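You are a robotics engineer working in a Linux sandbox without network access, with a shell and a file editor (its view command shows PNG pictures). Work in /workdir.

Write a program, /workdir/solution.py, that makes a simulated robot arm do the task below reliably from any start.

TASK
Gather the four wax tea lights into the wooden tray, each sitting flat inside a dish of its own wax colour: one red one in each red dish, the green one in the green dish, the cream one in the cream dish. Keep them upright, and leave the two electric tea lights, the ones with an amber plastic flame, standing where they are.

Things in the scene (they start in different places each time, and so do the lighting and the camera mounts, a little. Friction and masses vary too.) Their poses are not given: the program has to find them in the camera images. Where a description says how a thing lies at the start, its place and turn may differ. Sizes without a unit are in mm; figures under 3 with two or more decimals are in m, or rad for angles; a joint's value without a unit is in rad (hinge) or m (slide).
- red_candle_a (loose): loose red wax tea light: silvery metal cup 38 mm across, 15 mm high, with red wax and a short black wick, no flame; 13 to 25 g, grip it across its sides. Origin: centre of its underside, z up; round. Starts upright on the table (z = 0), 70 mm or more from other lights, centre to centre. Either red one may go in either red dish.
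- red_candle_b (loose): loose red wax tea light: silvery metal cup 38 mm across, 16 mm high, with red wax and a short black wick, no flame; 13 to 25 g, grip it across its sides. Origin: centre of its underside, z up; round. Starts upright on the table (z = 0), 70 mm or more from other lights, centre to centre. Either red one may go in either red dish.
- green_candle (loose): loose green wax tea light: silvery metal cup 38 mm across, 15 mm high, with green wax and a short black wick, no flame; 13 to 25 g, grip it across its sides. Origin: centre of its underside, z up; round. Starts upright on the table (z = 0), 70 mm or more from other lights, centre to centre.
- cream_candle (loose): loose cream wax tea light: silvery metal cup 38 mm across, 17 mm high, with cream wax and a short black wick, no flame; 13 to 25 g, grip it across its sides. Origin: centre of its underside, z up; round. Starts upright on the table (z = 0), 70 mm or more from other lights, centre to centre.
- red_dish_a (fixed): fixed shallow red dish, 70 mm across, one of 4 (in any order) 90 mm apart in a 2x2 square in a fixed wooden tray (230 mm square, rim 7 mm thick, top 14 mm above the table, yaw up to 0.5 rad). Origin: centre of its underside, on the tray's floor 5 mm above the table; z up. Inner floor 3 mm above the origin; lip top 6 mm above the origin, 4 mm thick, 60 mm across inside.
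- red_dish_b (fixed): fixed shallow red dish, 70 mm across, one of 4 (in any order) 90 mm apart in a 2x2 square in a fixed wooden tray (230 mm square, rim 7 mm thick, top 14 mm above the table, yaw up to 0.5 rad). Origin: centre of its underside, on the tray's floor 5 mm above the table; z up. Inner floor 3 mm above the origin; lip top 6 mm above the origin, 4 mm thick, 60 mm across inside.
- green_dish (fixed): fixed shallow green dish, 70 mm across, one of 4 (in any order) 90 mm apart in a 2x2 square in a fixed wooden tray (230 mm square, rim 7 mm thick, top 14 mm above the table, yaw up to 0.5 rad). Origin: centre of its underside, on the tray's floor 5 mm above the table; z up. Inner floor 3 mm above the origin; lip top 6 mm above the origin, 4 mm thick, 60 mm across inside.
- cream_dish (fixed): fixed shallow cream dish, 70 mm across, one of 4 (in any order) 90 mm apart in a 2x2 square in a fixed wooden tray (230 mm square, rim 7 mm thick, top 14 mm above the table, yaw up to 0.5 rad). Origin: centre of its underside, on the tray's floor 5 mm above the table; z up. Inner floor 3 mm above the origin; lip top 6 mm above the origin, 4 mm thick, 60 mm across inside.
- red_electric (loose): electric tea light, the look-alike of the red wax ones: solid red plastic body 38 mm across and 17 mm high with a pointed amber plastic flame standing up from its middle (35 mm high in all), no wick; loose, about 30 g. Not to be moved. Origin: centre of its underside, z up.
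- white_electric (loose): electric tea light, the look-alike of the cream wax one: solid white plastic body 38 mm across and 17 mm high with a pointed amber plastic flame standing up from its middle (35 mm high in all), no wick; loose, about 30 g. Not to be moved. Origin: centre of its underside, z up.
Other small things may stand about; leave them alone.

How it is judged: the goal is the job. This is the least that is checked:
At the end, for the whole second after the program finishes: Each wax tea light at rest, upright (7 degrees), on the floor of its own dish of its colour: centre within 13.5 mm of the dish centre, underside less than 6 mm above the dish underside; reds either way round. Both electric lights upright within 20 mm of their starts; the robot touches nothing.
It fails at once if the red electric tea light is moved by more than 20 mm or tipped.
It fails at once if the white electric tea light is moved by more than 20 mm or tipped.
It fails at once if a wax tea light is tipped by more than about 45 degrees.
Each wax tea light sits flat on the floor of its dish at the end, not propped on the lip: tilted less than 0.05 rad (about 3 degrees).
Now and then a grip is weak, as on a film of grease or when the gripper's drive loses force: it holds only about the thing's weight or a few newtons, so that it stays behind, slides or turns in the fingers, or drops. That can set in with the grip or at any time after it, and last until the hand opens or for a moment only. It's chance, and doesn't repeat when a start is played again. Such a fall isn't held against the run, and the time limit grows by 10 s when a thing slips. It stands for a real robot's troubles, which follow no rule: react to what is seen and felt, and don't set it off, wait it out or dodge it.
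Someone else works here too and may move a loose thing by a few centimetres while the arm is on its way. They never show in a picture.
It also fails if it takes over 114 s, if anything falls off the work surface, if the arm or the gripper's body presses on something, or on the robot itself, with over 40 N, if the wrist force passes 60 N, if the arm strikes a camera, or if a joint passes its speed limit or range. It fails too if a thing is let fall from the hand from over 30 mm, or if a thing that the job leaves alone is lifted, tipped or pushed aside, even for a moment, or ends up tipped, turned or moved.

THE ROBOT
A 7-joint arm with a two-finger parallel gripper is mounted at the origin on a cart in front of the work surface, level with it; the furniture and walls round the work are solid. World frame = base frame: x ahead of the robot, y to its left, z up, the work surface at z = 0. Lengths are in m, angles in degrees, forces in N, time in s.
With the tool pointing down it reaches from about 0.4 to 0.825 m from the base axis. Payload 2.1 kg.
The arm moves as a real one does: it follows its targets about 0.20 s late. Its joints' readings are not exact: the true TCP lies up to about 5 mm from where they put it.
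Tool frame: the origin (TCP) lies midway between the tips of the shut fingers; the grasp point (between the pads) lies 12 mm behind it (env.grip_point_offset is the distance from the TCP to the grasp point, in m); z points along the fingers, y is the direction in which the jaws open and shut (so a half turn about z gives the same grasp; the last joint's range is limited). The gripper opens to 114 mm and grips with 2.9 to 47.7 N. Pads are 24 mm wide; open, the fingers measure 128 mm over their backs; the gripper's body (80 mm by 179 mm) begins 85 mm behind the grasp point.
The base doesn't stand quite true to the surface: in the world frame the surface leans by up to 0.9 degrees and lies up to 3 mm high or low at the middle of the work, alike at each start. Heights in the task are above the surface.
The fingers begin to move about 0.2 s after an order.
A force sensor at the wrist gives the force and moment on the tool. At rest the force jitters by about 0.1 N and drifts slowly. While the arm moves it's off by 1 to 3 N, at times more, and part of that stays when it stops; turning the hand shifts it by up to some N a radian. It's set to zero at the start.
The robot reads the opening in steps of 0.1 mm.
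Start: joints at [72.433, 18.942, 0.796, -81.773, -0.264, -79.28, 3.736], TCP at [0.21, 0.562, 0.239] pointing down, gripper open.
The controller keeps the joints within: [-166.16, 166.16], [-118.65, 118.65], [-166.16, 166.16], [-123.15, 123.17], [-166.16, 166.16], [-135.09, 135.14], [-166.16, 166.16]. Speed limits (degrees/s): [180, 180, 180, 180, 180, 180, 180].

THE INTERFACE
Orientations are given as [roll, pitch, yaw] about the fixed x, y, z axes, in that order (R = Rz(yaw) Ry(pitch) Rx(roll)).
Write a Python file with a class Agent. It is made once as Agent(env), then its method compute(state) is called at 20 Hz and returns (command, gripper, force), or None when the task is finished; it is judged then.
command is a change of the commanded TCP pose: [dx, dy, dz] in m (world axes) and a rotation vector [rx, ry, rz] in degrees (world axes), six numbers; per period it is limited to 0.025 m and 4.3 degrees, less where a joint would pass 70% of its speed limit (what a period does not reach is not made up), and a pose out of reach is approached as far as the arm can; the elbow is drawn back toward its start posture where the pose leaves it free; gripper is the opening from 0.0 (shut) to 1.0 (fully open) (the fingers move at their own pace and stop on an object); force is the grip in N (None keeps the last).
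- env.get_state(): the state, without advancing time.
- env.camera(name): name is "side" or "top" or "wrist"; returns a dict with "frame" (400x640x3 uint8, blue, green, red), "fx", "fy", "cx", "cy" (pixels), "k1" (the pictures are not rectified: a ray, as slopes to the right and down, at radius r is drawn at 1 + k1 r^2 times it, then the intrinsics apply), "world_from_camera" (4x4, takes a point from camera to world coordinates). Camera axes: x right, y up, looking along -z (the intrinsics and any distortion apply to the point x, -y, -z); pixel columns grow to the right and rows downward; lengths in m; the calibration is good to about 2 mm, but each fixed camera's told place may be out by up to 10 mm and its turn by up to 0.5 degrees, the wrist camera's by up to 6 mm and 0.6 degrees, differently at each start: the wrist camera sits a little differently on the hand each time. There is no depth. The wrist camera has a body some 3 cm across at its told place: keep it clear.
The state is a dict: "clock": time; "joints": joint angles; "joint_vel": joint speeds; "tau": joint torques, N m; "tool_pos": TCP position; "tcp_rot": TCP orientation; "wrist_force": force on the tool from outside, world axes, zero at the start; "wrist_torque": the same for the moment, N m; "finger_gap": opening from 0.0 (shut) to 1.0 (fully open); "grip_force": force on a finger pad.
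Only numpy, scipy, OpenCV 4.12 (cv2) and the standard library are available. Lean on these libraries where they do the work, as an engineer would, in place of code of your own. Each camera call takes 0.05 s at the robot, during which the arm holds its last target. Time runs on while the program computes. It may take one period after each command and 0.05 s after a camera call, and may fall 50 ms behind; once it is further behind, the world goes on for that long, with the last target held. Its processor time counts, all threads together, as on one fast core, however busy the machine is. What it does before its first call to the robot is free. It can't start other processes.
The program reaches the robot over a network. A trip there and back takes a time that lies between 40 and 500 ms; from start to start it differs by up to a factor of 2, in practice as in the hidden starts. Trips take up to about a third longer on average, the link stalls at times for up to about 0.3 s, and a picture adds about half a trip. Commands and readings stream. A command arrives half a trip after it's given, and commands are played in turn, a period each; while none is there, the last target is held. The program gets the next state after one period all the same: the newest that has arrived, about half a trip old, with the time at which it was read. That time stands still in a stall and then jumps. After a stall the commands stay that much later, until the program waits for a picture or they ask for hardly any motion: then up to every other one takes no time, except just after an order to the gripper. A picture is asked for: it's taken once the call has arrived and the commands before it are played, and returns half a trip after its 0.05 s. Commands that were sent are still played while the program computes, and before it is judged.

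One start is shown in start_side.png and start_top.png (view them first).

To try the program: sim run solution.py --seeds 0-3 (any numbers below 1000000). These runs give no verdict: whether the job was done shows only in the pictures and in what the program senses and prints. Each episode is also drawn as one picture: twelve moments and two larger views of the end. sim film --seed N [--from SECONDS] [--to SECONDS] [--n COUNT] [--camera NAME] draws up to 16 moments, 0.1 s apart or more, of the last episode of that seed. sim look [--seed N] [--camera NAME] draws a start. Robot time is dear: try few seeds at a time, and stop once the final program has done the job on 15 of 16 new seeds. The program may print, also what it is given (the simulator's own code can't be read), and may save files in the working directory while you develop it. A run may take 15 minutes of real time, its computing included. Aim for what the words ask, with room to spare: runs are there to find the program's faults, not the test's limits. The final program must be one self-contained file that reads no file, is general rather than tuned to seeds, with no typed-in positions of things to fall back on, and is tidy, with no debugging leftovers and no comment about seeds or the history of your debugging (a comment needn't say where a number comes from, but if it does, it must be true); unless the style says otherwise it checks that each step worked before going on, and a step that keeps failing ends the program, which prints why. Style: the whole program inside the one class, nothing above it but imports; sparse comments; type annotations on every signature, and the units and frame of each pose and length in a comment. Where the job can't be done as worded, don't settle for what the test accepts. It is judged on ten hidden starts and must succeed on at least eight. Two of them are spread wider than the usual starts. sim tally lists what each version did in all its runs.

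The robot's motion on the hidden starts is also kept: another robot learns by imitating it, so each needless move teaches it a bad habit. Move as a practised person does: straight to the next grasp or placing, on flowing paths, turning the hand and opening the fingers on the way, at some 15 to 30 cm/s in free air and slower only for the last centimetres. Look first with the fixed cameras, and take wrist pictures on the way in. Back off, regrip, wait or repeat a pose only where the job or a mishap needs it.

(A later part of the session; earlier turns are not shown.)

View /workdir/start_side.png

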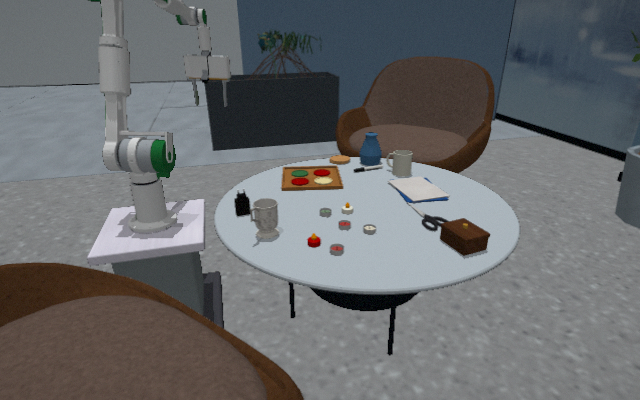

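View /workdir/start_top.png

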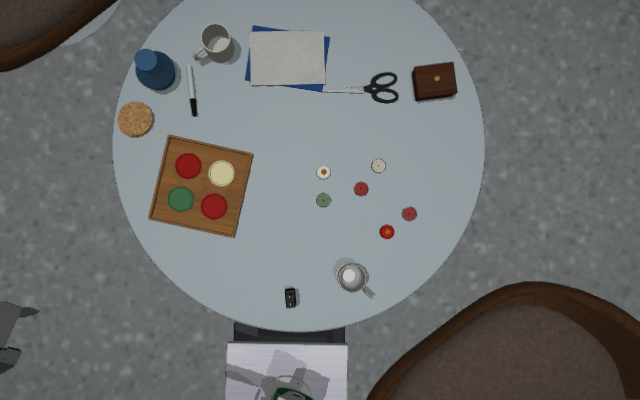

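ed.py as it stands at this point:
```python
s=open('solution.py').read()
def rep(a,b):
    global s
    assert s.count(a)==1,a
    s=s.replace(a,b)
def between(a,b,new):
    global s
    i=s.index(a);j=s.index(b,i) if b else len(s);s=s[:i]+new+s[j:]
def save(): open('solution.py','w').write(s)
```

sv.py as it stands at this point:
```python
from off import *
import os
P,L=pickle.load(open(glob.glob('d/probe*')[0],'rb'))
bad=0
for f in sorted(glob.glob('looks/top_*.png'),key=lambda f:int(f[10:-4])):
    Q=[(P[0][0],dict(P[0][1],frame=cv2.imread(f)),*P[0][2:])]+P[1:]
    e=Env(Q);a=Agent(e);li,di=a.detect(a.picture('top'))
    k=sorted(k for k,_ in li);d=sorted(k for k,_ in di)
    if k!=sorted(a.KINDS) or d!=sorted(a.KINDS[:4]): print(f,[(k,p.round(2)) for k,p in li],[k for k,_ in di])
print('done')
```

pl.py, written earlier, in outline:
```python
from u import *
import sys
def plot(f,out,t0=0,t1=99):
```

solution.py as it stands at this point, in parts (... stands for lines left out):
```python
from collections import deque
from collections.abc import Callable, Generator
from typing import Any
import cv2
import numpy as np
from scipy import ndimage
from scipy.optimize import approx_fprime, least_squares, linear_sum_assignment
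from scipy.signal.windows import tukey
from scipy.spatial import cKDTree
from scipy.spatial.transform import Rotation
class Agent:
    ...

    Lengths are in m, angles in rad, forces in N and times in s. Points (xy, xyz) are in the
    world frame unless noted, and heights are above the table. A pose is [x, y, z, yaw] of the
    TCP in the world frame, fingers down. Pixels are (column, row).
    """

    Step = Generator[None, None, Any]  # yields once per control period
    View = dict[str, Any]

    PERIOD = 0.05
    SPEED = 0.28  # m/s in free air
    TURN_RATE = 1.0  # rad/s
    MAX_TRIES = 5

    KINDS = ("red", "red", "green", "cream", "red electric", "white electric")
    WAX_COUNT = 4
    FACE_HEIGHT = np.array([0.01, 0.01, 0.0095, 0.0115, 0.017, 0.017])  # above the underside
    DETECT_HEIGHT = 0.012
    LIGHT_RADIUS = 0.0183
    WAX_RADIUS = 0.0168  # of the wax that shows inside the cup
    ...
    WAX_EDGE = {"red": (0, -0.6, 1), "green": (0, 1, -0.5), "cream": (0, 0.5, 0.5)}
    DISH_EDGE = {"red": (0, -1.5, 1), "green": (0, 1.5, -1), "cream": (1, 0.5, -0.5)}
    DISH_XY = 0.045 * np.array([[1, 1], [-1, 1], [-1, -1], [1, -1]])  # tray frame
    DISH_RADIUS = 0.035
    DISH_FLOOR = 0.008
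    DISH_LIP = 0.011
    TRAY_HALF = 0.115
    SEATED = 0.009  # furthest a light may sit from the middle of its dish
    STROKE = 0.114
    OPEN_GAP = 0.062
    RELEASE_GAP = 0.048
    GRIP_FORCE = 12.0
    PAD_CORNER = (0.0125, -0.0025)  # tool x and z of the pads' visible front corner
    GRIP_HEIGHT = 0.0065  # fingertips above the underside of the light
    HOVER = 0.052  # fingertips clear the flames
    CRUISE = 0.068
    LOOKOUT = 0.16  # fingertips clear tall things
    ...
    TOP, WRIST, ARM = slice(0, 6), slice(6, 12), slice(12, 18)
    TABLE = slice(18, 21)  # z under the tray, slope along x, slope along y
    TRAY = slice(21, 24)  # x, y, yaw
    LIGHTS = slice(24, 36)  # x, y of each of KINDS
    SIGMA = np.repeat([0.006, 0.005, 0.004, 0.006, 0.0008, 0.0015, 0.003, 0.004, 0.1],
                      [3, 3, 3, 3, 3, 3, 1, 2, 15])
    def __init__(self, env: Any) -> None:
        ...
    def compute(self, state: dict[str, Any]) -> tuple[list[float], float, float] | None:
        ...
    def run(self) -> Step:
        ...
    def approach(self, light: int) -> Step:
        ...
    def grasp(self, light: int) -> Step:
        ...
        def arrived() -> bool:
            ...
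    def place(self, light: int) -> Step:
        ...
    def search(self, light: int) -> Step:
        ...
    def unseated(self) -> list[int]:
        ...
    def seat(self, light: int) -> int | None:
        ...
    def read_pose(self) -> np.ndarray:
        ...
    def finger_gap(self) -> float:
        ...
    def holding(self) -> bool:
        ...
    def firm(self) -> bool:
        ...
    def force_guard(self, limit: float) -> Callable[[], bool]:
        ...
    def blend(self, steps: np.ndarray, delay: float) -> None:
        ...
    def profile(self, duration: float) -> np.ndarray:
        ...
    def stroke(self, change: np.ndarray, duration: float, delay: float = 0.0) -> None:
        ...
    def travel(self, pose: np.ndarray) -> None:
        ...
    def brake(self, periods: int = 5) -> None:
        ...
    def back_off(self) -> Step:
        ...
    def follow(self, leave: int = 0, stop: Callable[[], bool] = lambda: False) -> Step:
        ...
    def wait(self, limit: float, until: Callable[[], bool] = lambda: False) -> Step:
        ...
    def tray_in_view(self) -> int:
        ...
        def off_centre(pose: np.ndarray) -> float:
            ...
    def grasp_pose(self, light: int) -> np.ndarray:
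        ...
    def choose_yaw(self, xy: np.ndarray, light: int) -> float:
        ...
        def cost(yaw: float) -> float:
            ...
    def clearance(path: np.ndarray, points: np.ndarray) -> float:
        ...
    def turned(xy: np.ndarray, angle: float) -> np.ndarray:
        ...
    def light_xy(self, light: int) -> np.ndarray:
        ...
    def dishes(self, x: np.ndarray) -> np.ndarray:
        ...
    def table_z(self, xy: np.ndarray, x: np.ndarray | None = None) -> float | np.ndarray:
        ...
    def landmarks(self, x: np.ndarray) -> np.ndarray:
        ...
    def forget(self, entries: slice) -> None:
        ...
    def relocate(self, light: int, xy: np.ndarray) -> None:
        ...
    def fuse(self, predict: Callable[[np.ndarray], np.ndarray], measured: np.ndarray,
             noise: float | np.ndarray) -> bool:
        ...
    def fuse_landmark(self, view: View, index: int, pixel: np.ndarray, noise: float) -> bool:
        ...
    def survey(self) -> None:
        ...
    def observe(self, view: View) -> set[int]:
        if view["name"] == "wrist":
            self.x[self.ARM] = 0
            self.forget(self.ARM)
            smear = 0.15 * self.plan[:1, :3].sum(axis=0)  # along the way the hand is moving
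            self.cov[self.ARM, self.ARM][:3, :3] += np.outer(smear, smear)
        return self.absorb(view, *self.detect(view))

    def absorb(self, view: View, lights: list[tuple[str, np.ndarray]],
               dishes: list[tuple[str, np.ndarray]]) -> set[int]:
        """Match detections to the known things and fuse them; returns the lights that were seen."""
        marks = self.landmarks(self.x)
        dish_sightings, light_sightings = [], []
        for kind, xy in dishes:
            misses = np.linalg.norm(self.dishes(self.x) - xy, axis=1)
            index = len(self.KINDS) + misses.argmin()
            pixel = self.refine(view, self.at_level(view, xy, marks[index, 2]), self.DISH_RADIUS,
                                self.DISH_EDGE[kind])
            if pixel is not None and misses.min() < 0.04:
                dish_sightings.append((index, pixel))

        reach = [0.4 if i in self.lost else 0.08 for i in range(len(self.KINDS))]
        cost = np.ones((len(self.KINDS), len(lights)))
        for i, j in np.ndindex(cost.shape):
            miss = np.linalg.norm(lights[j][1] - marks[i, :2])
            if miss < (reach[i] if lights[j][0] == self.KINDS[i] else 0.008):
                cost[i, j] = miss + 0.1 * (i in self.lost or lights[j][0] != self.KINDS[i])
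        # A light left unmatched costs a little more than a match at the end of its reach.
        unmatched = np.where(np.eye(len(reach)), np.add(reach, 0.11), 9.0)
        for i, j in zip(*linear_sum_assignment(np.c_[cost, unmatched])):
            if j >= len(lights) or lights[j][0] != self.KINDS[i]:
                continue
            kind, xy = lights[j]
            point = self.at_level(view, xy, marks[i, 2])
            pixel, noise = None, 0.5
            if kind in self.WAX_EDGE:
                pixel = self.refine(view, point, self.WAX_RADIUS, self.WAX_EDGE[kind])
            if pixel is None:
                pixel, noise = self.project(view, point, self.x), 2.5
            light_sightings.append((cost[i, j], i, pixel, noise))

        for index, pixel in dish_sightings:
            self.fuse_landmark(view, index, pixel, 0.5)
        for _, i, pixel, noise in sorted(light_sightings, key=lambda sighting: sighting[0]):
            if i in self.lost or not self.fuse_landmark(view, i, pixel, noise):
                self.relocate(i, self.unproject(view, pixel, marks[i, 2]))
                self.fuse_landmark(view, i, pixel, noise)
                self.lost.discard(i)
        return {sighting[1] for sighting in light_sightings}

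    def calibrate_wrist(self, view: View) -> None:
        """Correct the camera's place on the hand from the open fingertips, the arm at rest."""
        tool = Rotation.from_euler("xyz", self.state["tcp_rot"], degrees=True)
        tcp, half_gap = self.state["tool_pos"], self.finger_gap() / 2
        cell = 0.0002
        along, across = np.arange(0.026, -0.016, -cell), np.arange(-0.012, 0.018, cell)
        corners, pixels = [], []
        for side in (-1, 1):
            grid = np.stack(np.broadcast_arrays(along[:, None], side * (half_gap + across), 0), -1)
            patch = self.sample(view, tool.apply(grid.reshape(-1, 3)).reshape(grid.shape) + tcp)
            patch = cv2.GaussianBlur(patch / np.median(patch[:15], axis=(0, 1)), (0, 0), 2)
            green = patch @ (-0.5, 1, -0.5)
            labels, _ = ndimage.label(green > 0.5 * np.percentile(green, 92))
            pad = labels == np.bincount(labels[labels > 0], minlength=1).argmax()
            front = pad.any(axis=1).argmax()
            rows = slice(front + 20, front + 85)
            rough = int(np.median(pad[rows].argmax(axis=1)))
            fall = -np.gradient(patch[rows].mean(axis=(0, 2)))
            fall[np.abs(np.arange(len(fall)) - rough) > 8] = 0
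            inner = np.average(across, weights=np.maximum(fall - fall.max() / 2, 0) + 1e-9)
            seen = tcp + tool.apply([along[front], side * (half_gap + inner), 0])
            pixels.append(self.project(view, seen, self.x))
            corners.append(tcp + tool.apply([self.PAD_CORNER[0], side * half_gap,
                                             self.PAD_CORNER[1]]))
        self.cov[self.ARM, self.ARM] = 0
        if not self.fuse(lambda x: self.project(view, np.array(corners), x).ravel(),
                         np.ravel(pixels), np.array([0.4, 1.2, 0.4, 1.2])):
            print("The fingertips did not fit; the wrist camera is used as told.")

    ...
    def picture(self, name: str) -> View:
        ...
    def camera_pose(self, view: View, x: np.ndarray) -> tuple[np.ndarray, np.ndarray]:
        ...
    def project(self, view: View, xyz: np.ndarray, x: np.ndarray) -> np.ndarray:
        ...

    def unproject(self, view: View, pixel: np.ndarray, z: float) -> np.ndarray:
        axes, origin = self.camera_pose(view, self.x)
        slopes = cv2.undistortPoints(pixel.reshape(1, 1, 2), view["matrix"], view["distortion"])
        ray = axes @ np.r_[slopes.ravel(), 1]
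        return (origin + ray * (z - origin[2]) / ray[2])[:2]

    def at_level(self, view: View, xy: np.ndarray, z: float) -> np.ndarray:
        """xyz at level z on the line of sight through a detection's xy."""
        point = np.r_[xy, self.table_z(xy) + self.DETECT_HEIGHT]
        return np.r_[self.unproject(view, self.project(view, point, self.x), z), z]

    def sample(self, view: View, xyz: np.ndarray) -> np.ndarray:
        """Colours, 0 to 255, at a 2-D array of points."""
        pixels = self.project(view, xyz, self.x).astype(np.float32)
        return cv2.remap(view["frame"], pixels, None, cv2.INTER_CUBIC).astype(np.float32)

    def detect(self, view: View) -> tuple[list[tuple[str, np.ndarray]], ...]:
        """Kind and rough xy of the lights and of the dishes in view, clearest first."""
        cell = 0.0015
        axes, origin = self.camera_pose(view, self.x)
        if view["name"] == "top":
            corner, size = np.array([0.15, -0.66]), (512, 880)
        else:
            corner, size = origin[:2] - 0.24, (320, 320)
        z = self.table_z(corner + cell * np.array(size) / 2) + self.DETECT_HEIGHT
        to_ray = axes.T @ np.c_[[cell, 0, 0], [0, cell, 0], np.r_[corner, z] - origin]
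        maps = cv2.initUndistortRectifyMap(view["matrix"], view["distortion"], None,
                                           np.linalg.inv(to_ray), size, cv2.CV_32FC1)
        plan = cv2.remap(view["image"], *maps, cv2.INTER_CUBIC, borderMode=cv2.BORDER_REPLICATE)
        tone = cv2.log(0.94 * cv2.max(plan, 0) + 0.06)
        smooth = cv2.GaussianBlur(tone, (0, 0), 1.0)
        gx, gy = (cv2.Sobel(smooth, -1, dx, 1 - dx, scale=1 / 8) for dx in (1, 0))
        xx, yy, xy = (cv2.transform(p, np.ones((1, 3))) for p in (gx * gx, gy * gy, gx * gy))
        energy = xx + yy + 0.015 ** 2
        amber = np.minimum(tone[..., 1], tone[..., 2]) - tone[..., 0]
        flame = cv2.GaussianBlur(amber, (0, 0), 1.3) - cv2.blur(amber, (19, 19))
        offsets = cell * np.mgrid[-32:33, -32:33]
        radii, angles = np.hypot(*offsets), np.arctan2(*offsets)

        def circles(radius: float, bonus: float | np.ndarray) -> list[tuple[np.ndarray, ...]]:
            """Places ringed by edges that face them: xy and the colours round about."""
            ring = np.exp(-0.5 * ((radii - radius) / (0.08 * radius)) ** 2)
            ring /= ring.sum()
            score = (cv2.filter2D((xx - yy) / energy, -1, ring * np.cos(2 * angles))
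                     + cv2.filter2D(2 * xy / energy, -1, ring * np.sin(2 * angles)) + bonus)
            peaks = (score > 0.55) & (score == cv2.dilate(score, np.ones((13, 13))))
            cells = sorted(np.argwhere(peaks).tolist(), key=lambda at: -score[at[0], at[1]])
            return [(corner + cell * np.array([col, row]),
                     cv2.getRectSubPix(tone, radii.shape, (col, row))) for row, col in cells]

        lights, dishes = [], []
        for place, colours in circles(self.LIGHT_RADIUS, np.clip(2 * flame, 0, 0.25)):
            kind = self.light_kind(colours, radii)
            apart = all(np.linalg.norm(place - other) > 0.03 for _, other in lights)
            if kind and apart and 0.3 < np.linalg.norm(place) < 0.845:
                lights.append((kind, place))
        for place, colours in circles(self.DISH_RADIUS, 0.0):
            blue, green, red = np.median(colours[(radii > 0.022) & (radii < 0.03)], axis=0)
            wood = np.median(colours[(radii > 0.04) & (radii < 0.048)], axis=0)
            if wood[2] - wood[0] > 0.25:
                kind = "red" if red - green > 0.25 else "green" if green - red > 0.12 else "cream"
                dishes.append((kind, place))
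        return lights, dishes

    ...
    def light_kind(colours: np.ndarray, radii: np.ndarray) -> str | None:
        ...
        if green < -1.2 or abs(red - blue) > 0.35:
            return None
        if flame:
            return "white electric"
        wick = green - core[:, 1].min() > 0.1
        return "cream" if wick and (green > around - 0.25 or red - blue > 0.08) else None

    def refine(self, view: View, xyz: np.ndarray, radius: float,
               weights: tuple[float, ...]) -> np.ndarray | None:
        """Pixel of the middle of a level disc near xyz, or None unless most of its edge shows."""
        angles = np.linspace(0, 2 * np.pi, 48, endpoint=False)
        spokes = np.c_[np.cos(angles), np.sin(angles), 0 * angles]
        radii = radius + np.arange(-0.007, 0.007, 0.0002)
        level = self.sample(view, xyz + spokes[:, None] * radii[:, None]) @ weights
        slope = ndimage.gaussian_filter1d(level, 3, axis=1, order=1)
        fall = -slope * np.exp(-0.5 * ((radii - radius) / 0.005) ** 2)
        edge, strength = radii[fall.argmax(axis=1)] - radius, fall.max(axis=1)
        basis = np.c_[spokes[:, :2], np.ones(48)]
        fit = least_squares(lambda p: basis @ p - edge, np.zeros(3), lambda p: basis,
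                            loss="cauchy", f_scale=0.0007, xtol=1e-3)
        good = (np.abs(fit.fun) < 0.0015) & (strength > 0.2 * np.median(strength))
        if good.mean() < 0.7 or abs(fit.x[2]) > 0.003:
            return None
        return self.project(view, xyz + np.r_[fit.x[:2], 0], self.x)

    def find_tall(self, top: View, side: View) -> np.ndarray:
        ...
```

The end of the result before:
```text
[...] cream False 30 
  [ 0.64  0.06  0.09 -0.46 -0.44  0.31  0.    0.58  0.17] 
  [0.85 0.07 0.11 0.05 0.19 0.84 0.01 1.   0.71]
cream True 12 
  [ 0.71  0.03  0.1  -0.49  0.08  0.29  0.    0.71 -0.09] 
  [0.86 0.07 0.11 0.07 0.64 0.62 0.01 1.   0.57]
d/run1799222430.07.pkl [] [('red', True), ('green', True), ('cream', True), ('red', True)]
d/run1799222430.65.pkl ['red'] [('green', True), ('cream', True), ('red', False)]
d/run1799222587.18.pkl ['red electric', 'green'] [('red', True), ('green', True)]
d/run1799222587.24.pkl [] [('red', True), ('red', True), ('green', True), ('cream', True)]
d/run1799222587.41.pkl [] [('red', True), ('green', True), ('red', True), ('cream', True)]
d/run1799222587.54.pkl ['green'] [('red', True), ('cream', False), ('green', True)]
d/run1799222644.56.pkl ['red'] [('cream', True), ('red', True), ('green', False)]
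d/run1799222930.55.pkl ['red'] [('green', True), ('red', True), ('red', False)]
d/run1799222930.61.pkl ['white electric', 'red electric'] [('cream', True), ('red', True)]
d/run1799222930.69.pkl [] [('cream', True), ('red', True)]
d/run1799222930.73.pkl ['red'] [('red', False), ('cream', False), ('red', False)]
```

```bash
cd /workdir; python3 - <<'E'
from ed import *
between("    def absorb(","    def calibrate_wrist(",'''    def absorb(self, view: View, lights: Spots, dishes: Spots) -> set[int]:
        """Match detections to the known things and fuse them; returns the lights that were seen."""
        marks = self.landmarks(self.x)
        first_dish = len(self.KINDS)
        dish_sightings = []
        for kind, xy in dishes:
            misses = np.linalg.norm(marks[first_dish:, :2] - xy, axis=1)
            if misses.min() < 0.04:
                dish = first_dish + int(misses.argmin())
                dish_sightings.append((dish, *self.sighting(
                    view, xy, marks[dish, 2], self.DISH_RADIUS, self.DISH_EDGE[kind])))
        light_sightings = [(light, *self.sighting(view, xy, marks[light, 2], self.WAX_RADIUS,
                                                  self.WAX_EDGE.get(self.KINDS[light])))
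                           for light, xy in self.match(lights)]
        for dish, pixel, noise in dish_sightings:
            self.fuse_landmark(view, dish, pixel, noise)
        for light, pixel, noise in light_sightings:
            if light in self.lost or not self.fuse_landmark(view, light, pixel, noise):
                self.relocate(light, self.unproject(view, pixel, marks[light, 2]))
                self.fuse_landmark(view, light, pixel, noise)
                self.lost.discard(light)
        return {light for light, _, _ in light_sightings}

    def match(self, spots: Spots) -> list[tuple[int, np.ndarray]]:
        """Pair lights with the xy of detections of their kind, surest pair first."""
        reach = np.array([0.4 if i in self.lost else 0.08 for i in range(len(self.KINDS))])
        doubt = 0.1
        cost = np.full((len(reach), len(spots)), np.inf)
        for light, spot in np.ndindex(cost.shape):
            kind, xy = spots[spot]
            miss = np.linalg.norm(xy - self.light_xy(light))
            # A misnamed spot right on a known light is claimed by it, so no other light takes it.
            if miss < (reach[light] if kind == self.KINDS[light] else 0.008):
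                cost[light, spot] = miss + doubt * (light in self.lost or kind != self.KINDS[light])
        unmatched = np.where(np.eye(len(reach)), reach + doubt, np.inf)
        pairs = sorted((cost[light, spot], int(light), spot)
                       for light, spot in zip(*linear_sum_assignment(np.c_[cost, unmatched]))
                       if spot < len(spots) and spots[spot][0] == self.KINDS[light])
        return [(light, spots[spot][1]) for _, light, spot in pairs]

''')
between("    def at_level(","    def sample(","")
between("    def refine(","        angles = np.linspace",'''    def sighting(self, view: View, xy: np.ndarray, z: float, radius: float,
                 weights: tuple[float, ...] | None) -> tuple[np.ndarray, float]:
        """Pixel of the middle of a detected disc that lies at level z, and its error in pixels."""
        rough = self.project(view, np.r_[xy, self.table_z(xy) + self.DETECT_HEIGHT], self.x)
        centre = np.r_[self.unproject(view, rough, z), z]
        fine = self.refine(view, centre, radius, weights) if weights else None
        return (rough, 2.5) if fine is None else (self.project(view, fine, self.x), 0.5)

    def refine(self, view: View, xyz: np.ndarray, radius: float,
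               weights: tuple[float, ...]) -> np.ndarray | None:
        """xyz of the middle of a level disc near xyz, or None unless most of its edge shows."""
''')
rep("        return self.project(view, xyz + np.r_[fit.x[:2], 0], self.x)","        return xyz + np.r_[fit.x[:2], 0]")
rep("    View = dict[str, Any]\n","    View = dict[str, Any]\n    Spots = list[tuple[str, np.ndarray]]  # kind and xy of each detection\n")
rep("-> tuple[list[tuple[str, np.ndarray]], ...]:","-> tuple[Spots, Spots]:")
save()
E
cat > inj.txt <<'E'

Logged = Agent
class Agent(Logged):
    WHEN = {1:0.15, 3:0.5, 5:0.8}
    n=0; t0=None; left=0
    def place(s,i):
        s.n+=1; s.due=s.WHEN.get(s.n); s.total=None
        yield from Logged.place(s,i)
        s.due=None
    due=None
    def compute(s,st):
        c=Logged.compute(s,st)
        if c is None: return c
        if s.due is not None:
            s.total=s.total or len(s.plan)
            if len(s.plan)<(1-s.due)*s.total: s.left=5; s.due=None; print('  INJECT at',round(st['clock'],1),st['tool_pos'].round(3))
        if s.left: s.left-=1; return c[0],0.042/0.114,c[2]
        return c
E
python3 sv.py; cat solution.py wrap.txt inj.txt > dev.py; sim run dev.py --seeds 100,102,104
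```

```text
done
seed 100: ran (48.08 s, 0.23 s of it while the program computed)
  peaks (forces smoothed over 0.04 s; joint_speed as a share of its limit): {'wrist_N': 21.77, 'joint_speed': 0.36}
  printed:
      wrist [ 0.5 -4.1 -1.6] tall 444
      t=5.64 grasp 1 True off [-0.8  1.4] trueh 5.6 gap 37.3 xyerr [-0.6 -1.5]
      INJECT at 5.9 [ 0.583 -0.127  0.007]
    The red light slipped from the fingers.
      t=6.64 place 1 dist 113.8 {1}
      t=10.19 grasp 1 True off [-0.3 -0.1] trueh 6.9 gap 37.4 xyerr [ 0.1 -0.3]
      t=13.39 place 1 dist 2.1 set()
      t=16.85 grasp 2 True off [-0.8  0.1] trueh 6.6 gap 37.1 xyerr [-0.2  0.1]
      INJECT at 18.2 [ 0.538 -0.075  0.066]
    The green light slipped from the fingers.
      t=18.90 place 2 dist 27.0 {2}
      t=22.65 grasp 2 True off [-0.2  0.3] trueh 13.1 gap 37.3 xyerr [-2.4  0.2]
      t=25.90 place 2 dist 1.8 set()
      t=30.00 grasp 3 True off [-0.5 -0.3] trueh 4.6 gap 37.0 xyerr [0.4 0.1]
      INJECT at 32.1 [0.626 0.011 0.055]
      t=33.71 place 3 dist 3.4 set()
      t=37.55 grasp 0 True off [-0.2  0.2] trueh 5.1 gap 37.3 xyerr [ 0.1 -0. ]
    The red light slipped from the fingers.
      t=38.05 place 0 dist 490.1 {0}
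      t=41.33 grasp 0 True off [-0.5 -0.6] trueh 5.2 gap 37.3 xyerr [-0.1 -0.5]
      t=46.03 place 0 dist 2.8 set()
    All four wax lights were seen seated in their dishes.
      final [2.8 4.  2.1 3.9] pics 19
    /workdir/d/run1799223089.61.pkl
seed 102: ran (45.74 s, 0.23 s of it while the program computed)
  peaks (forces smoothed over 0.04 s; joint_speed as a share of its limit): {'wrist_N': 27.65, 'joint_speed': 0.21}; upsets: ['red_candle_a was moved 26 mm at 3.4 s']
  printed:
      wrist [ 0.6  2.4 -5.7] tall 369
      t=5.63 grasp 2 True off [-0.9  0.3] trueh 3.7 gap 37.1 xyerr [-0.8 -1.5]
      INJECT at 6.0 [ 0.618 -0.198  0.009]
    The green light slipped from the fingers.
      t=6.64 place 2 dist 134.7 {2}
      t=10.02 grasp 2 True off [0.5 0.8] trueh 7.0 gap 37.4 xyerr [ 0.6 -0.2]
      t=13.77 place 2 dist 2.7 set()
      t=17.32 grasp 1 True off [0.6 0.4] trueh 5.8 gap 37.1 xyerr [-0.2  0.4]
    The red light slipped from the fingers.
      t=17.77 place 1 dist 300.3 {1}
      t=20.61 grasp 1 True off [-0.  0.] trueh 6.3 gap 37.0 xyerr [-0.   0.2]
      t=24.06 place 1 dist 1.1 set()
      t=27.50 grasp 0 True off [-0.3  0.2] trueh 5.1 gap 37.1 xyerr [-0.7  0.3]
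      INJECT at 29.6 [ 0.568 -0.002  0.056]
      t=31.30 place 0 dist 20.6 set()
      t=33.43 grasp 0 True off [ 0.2 -0.1] trueh 14.3 gap 37.6 xyerr [0.1 0.1]
      t=35.93 place 0 dist 0.9 set()
      t=39.41 grasp 3 True off [-0.  -0.1] trueh 5.3 gap 37.1 xyerr [0.  0.1]
      t=43.81 place 3 dist 0.8 set()
    All four wax lights were seen seated in their dishes.
      final [0.6 1.  2.5 0.8] pics 19
    /workdir/d/run1799223089.68.pkl
seed 104: ran (51.93 s, 0.28 s of it while the program computed)
  peaks (forces smoothed over 0.04 s; joint_speed as a share of its limit): {'wrist_N': 20.89, 'joint_speed': 0.23}
  printed:
      wrist [ 1.2 -3.4 -0.9] tall 496
      t=5.97 grasp 2 True off [-5.9 -5.3] trueh 5.6 gap 37.4 xyerr [-0.5 -1.7]
      INJECT at 6.4 [ 0.506 -0.28   0.017]
    The green light slipped from the fingers.
      t=7.12 place 2 dist 347.1 {2}
      t=10.79 grasp 2 True off [0.1 0.3] trueh 7.4 gap 37.4 xyerr [ 0.1 -0.1]
      t=14.74 place 2 dist 2.5 set()
      t=18.35 grasp 3 True off [-0.3 -0.8] trueh 5.3 gap 37.4 xyerr [-0.3 -0.5]
      INJECT at 19.8 [ 0.656 -0.     0.068]
    The cream light slipped from the fingers.
      t=20.45 place 3 dist 52.0 {3}
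      t=24.15 grasp 3 True off [0.  0.2] trueh 6.4 gap 37.3 xyerr [ 0.6 -0.3]
      t=27.45 place 3 dist 0.5 set()
      t=31.55 grasp 1 True off [0. 0.] trueh 5.3 gap 37.3 xyerr [-0.4  0.1]
      INJECT at 33.8 [0.496 0.164 0.057]
    The red light slipped from the fingers.
      t=34.50 place 1 dist 2.2 {1}
      t=37.81 grasp 1 True off [-0.   0.1] trueh 14.3 gap 37.6 xyerr [ 0.  -0.2]
      t=40.32 place 1 dist 1.9 set()
      t=44.91 grasp 0 True off [-0.1  0.2] trueh 5.0 gap 36.8 xyerr [-0.3  0.8]
      t=50.01 place 0 dist 1.3 set()
    All four wax lights were seen seated in their dishes.
      final [1.3 1.8 1.  0.8] pics 19
    /workdir/d/run1799223090.13.pkl
seed 100 drawn, picture: /workdir/pics/film_15_100.png
seed 102 drawn, picture: /workdir/pics/film_15_102.png
seed 104 drawn, picture: /workdir/pics/film_15_104.png
3 run
```

```bash
cd /workdir; python3 -c "
from pl import *
plot('d/run1799223089.61.pkl','m.png',16,43)
for f,t in (('d/run1799223089.61.pkl',37.5),('d/run1799223089.68.pkl',17.3)):
  P,L,x=pickle.load(open(f,'rb'))
  for s,c,g in L:
    if t-.3<s['clock']<t+1: print(round(s['clock'],2),s['tool_pos'],round(s['finger_gap']*114,1),round(s['grip_force'],1),s['wrist_force'].round(1))
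for f in sorted(glob.glob('d/run*'))[-3:]:
  P,L,x=pickle.load(open(f,'rb'));print([(round(s['clock'],1),s['wrist_force'].round().tolist()) for s,c,g in L if np.linalg.norm(s['wrist_force'])>14])
"
```

View /workdir/m.png

View /workdir/pics/film_15_102.png

```text
37.21 [ 0.5411 -0.4236  0.0063] 61.9 0.0 [-0.5  0.3  0.2]
37.25 [ 0.5411 -0.4236  0.006 ] 61.9 0.0 [-0.5  0.3  0. ]
37.31 [ 0.5411 -0.4236  0.0057] 61.0 0.0 [-0.6  0.4  0.1]
37.35 [ 0.5411 -0.4236  0.0054] 57.4 0.0 [-0.7  0.4  0.1]
37.4 [ 0.541  -0.4235  0.0051] 51.6 0.0 [-0.7  0.5  0.1]
37.46 [ 0.5409 -0.4234  0.0048] 44.0 0.0 [-0.5  0.6  0.4]
37.5 [ 0.5409 -0.4234  0.0046] 38.4 0.0 [-0.5  0.4  0.3]
37.55 [ 0.5409 -0.4234  0.0045] 37.3 12.0 [-0.5  0.5  1.8]
37.61 [ 0.5409 -0.4234  0.0045] 37.3 12.0 [-0.6  0.6  2.9]
37.66 [ 0.5409 -0.4234  0.0045] 37.3 12.0 [-0.6  0.6  3.7]
37.71 [ 0.5411 -0.4235  0.004 ] 37.6 5.0 [-0.3  0.4  0.8]
37.76 [ 0.5407 -0.423   0.0034] 37.6 1.3 [-0.1  0.9  0.1]
37.81 [ 0.5405 -0.4229  0.0035] 37.6 1.1 [ 0.   0.2 -0.2]
37.86 [ 0.5405 -0.423   0.0046] 37.6 1.0 [ 0.1 -0.1 -0.2]
37.9 [ 0.5398 -0.4225  0.0063] 37.6 1.0 [ 0.2  0.1 -0.8]
37.96 [ 0.5386 -0.4217  0.0102] 37.6 1.0 [-0.8  0.7 -0.6]
38.01 [ 0.538  -0.4213  0.0157] 33.4 0.0 [-1.6  1.1 -1.3]
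38.05 [ 0.5386 -0.4211  0.0218] 22.0 0.0 [-1.1  0.1 -0.8]
38.11 [ 0.5392 -0.4201  0.0317] 7.6 0.0 [-0.5  0.8 -0.9]
38.15 [ 0.5394 -0.4183  0.0388] 3.1 0.0 [-2.2 -0.1  0.7]
38.21 [ 0.5412 -0.4136  0.0487] 0.9 0.0 [-1.1 -0.3 -0.7]
38.26 [ 0.5439 -0.4073  0.056 ] 0.4 0.0 [-0.5  1.7 -0.5]
38.31 [ 0.5455 -0.3984  0.0606] 0.4 0.0 [-0.9  1.1  0.8]
38.36 [ 0.5468 -0.3889  0.0632] 0.4 0.0 [-2.3  0.6  0.3]
38.41 [ 0.5479 -0.3796  0.0647] 0.4 0.0 [-3.8  1.8 -0.5]
38.42 [ 0.5483 -0.3765  0.065 ] 0.4 0.0 [-2.2  2.4 -1. ]
38.42 [ 0.5483 -0.3765  0.065 ] 0.4 0.0 [-2.2  2.4 -1. ]
38.42 [ 0.5483 -0.3765  0.065 ] 0.4 0.0 [-2.2  2.4 -1. ]
17.02 [ 0.5462 -0.2492  0.0062] 61.9 0.0 [-0.4  0.1 -0.6]
17.07 [ 0.5462 -0.2492  0.0058] 61.9 0.0 [-0.3  0.3 -0.2]
17.12 [ 0.5462 -0.2492  0.0055] 59.8 0.0 [-0.1  0.2 -0.1]
17.18 [ 0.5462 -0.2492  0.0053] 54.6 0.0 [-0.2  0.  -0.1]
17.23 [ 0.5461 -0.2492  0.005 ] 48.3 0.0 [-0.2  0.2  0. ]
17.27 [ 0.546  -0.2492  0.0048] 41.7 0.0 [-0.2  0.2 -0.1]
17.32 [ 0.546  -0.2491  0.0047] 37.1 12.1 [-0.2  0.3  1.5]
17.38 [ 0.546  -0.2491  0.0046] 37.1 12.0 [-0.1  0.3  2.1]
17.43 [ 0.546  -0.2491  0.0046] 37.1 12.0 [-0.2  0.5  2.9]
17.48 [ 0.546  -0.2491  0.0046] 37.1 12.0 [-0.2  0.7  3.9]
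17.52 [ 0.546  -0.2492  0.0043] 37.1 6.7 [-0.4  0.2  0.4]
17.57 [ 0.5459 -0.2491  0.0039] 37.4 1.6 [-0.5  0.3 -0.7]
17.62 [ 0.5452 -0.2488  0.0049] 37.4 0.7 [-0.  -0.4 -0.7]
17.67 [ 0.5442 -0.2484  0.0074] 37.4 0.6 [ 0.   0.1 -0.1]
17.73 [ 0.5426 -0.2476  0.0122] 37.1 0.5 [-1.7  0.2 -0.6]
17.77 [ 0.5423 -0.247   0.0188] 28.0 0.0 [-0.3  0.4 -0.1]
17.82 [ 0.5432 -0.2467  0.0268] 14.5 0.0 [-1.4  0.3  0.6]
17.88 [ 0.5453 -0.2457  0.0353] 5.1 0.0 [-0.6 -0.3 -0.5]
17.93 [ 0.5478 -0.2424  0.0435] 1.8 0.0 [ 0.3 -1.1  1.8]
17.98 [ 0.5503 -0.237   0.0503] 0.6 0.0 [-0.7 -0.3 -0.6]
18.02 [ 0.5525 -0.2315  0.0548] 0.4 0.0 [ 0.6 -0.2 -0.1]
18.07 [ 0.5555 -0.2232  0.0591] 0.4 0.0 [-2.  -0.4  0. ]
18.12 [ 0.5579 -0.2163  0.0614] 0.4 0.0 [-1.1  0.9  0.2]
18.18 [ 0.5601 -0.2095  0.0629] 0.4 0.0 [0.  2.1 0. ]
18.22 [ 0.5613 -0.2059  0.0638] 0.4 0.0 [-0.6  1.3  0.4]
18.27 [ 0.5616 -0.2041  0.0646] 2.7 0.0 [-0.1  1.   0.2]
[(32.9, [-1.0, 1.0, 15.0]), (32.9, [-2.0, 1.0, 18.0]), (33.0, [-3.0, 1.0, 20.0]), (33.0, [-3.0, 1.0, 22.0]), (33.1, [-5.0, 1.0, 15.0])]
[(30.2, [-1.0, 3.0, 15.0]), (30.3, [-0.0, 5.0, 19.0]), (30.4, [-1.0, 3.0, 19.0]), (30.4, [-2.0, 2.0, 22.0]), (30.4, [-3.0, 2.0, 24.0]), (30.5, [-4.0, 2.0, 26.0]), (30.6, [-5.0, 2.0, 28.0])]
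[(34.5, [-2.0, 1.0, 20.0]), (34.6, [-1.0, -0.0, 23.0]), (34.7, [1.0, -2.0, 19.0])]
```

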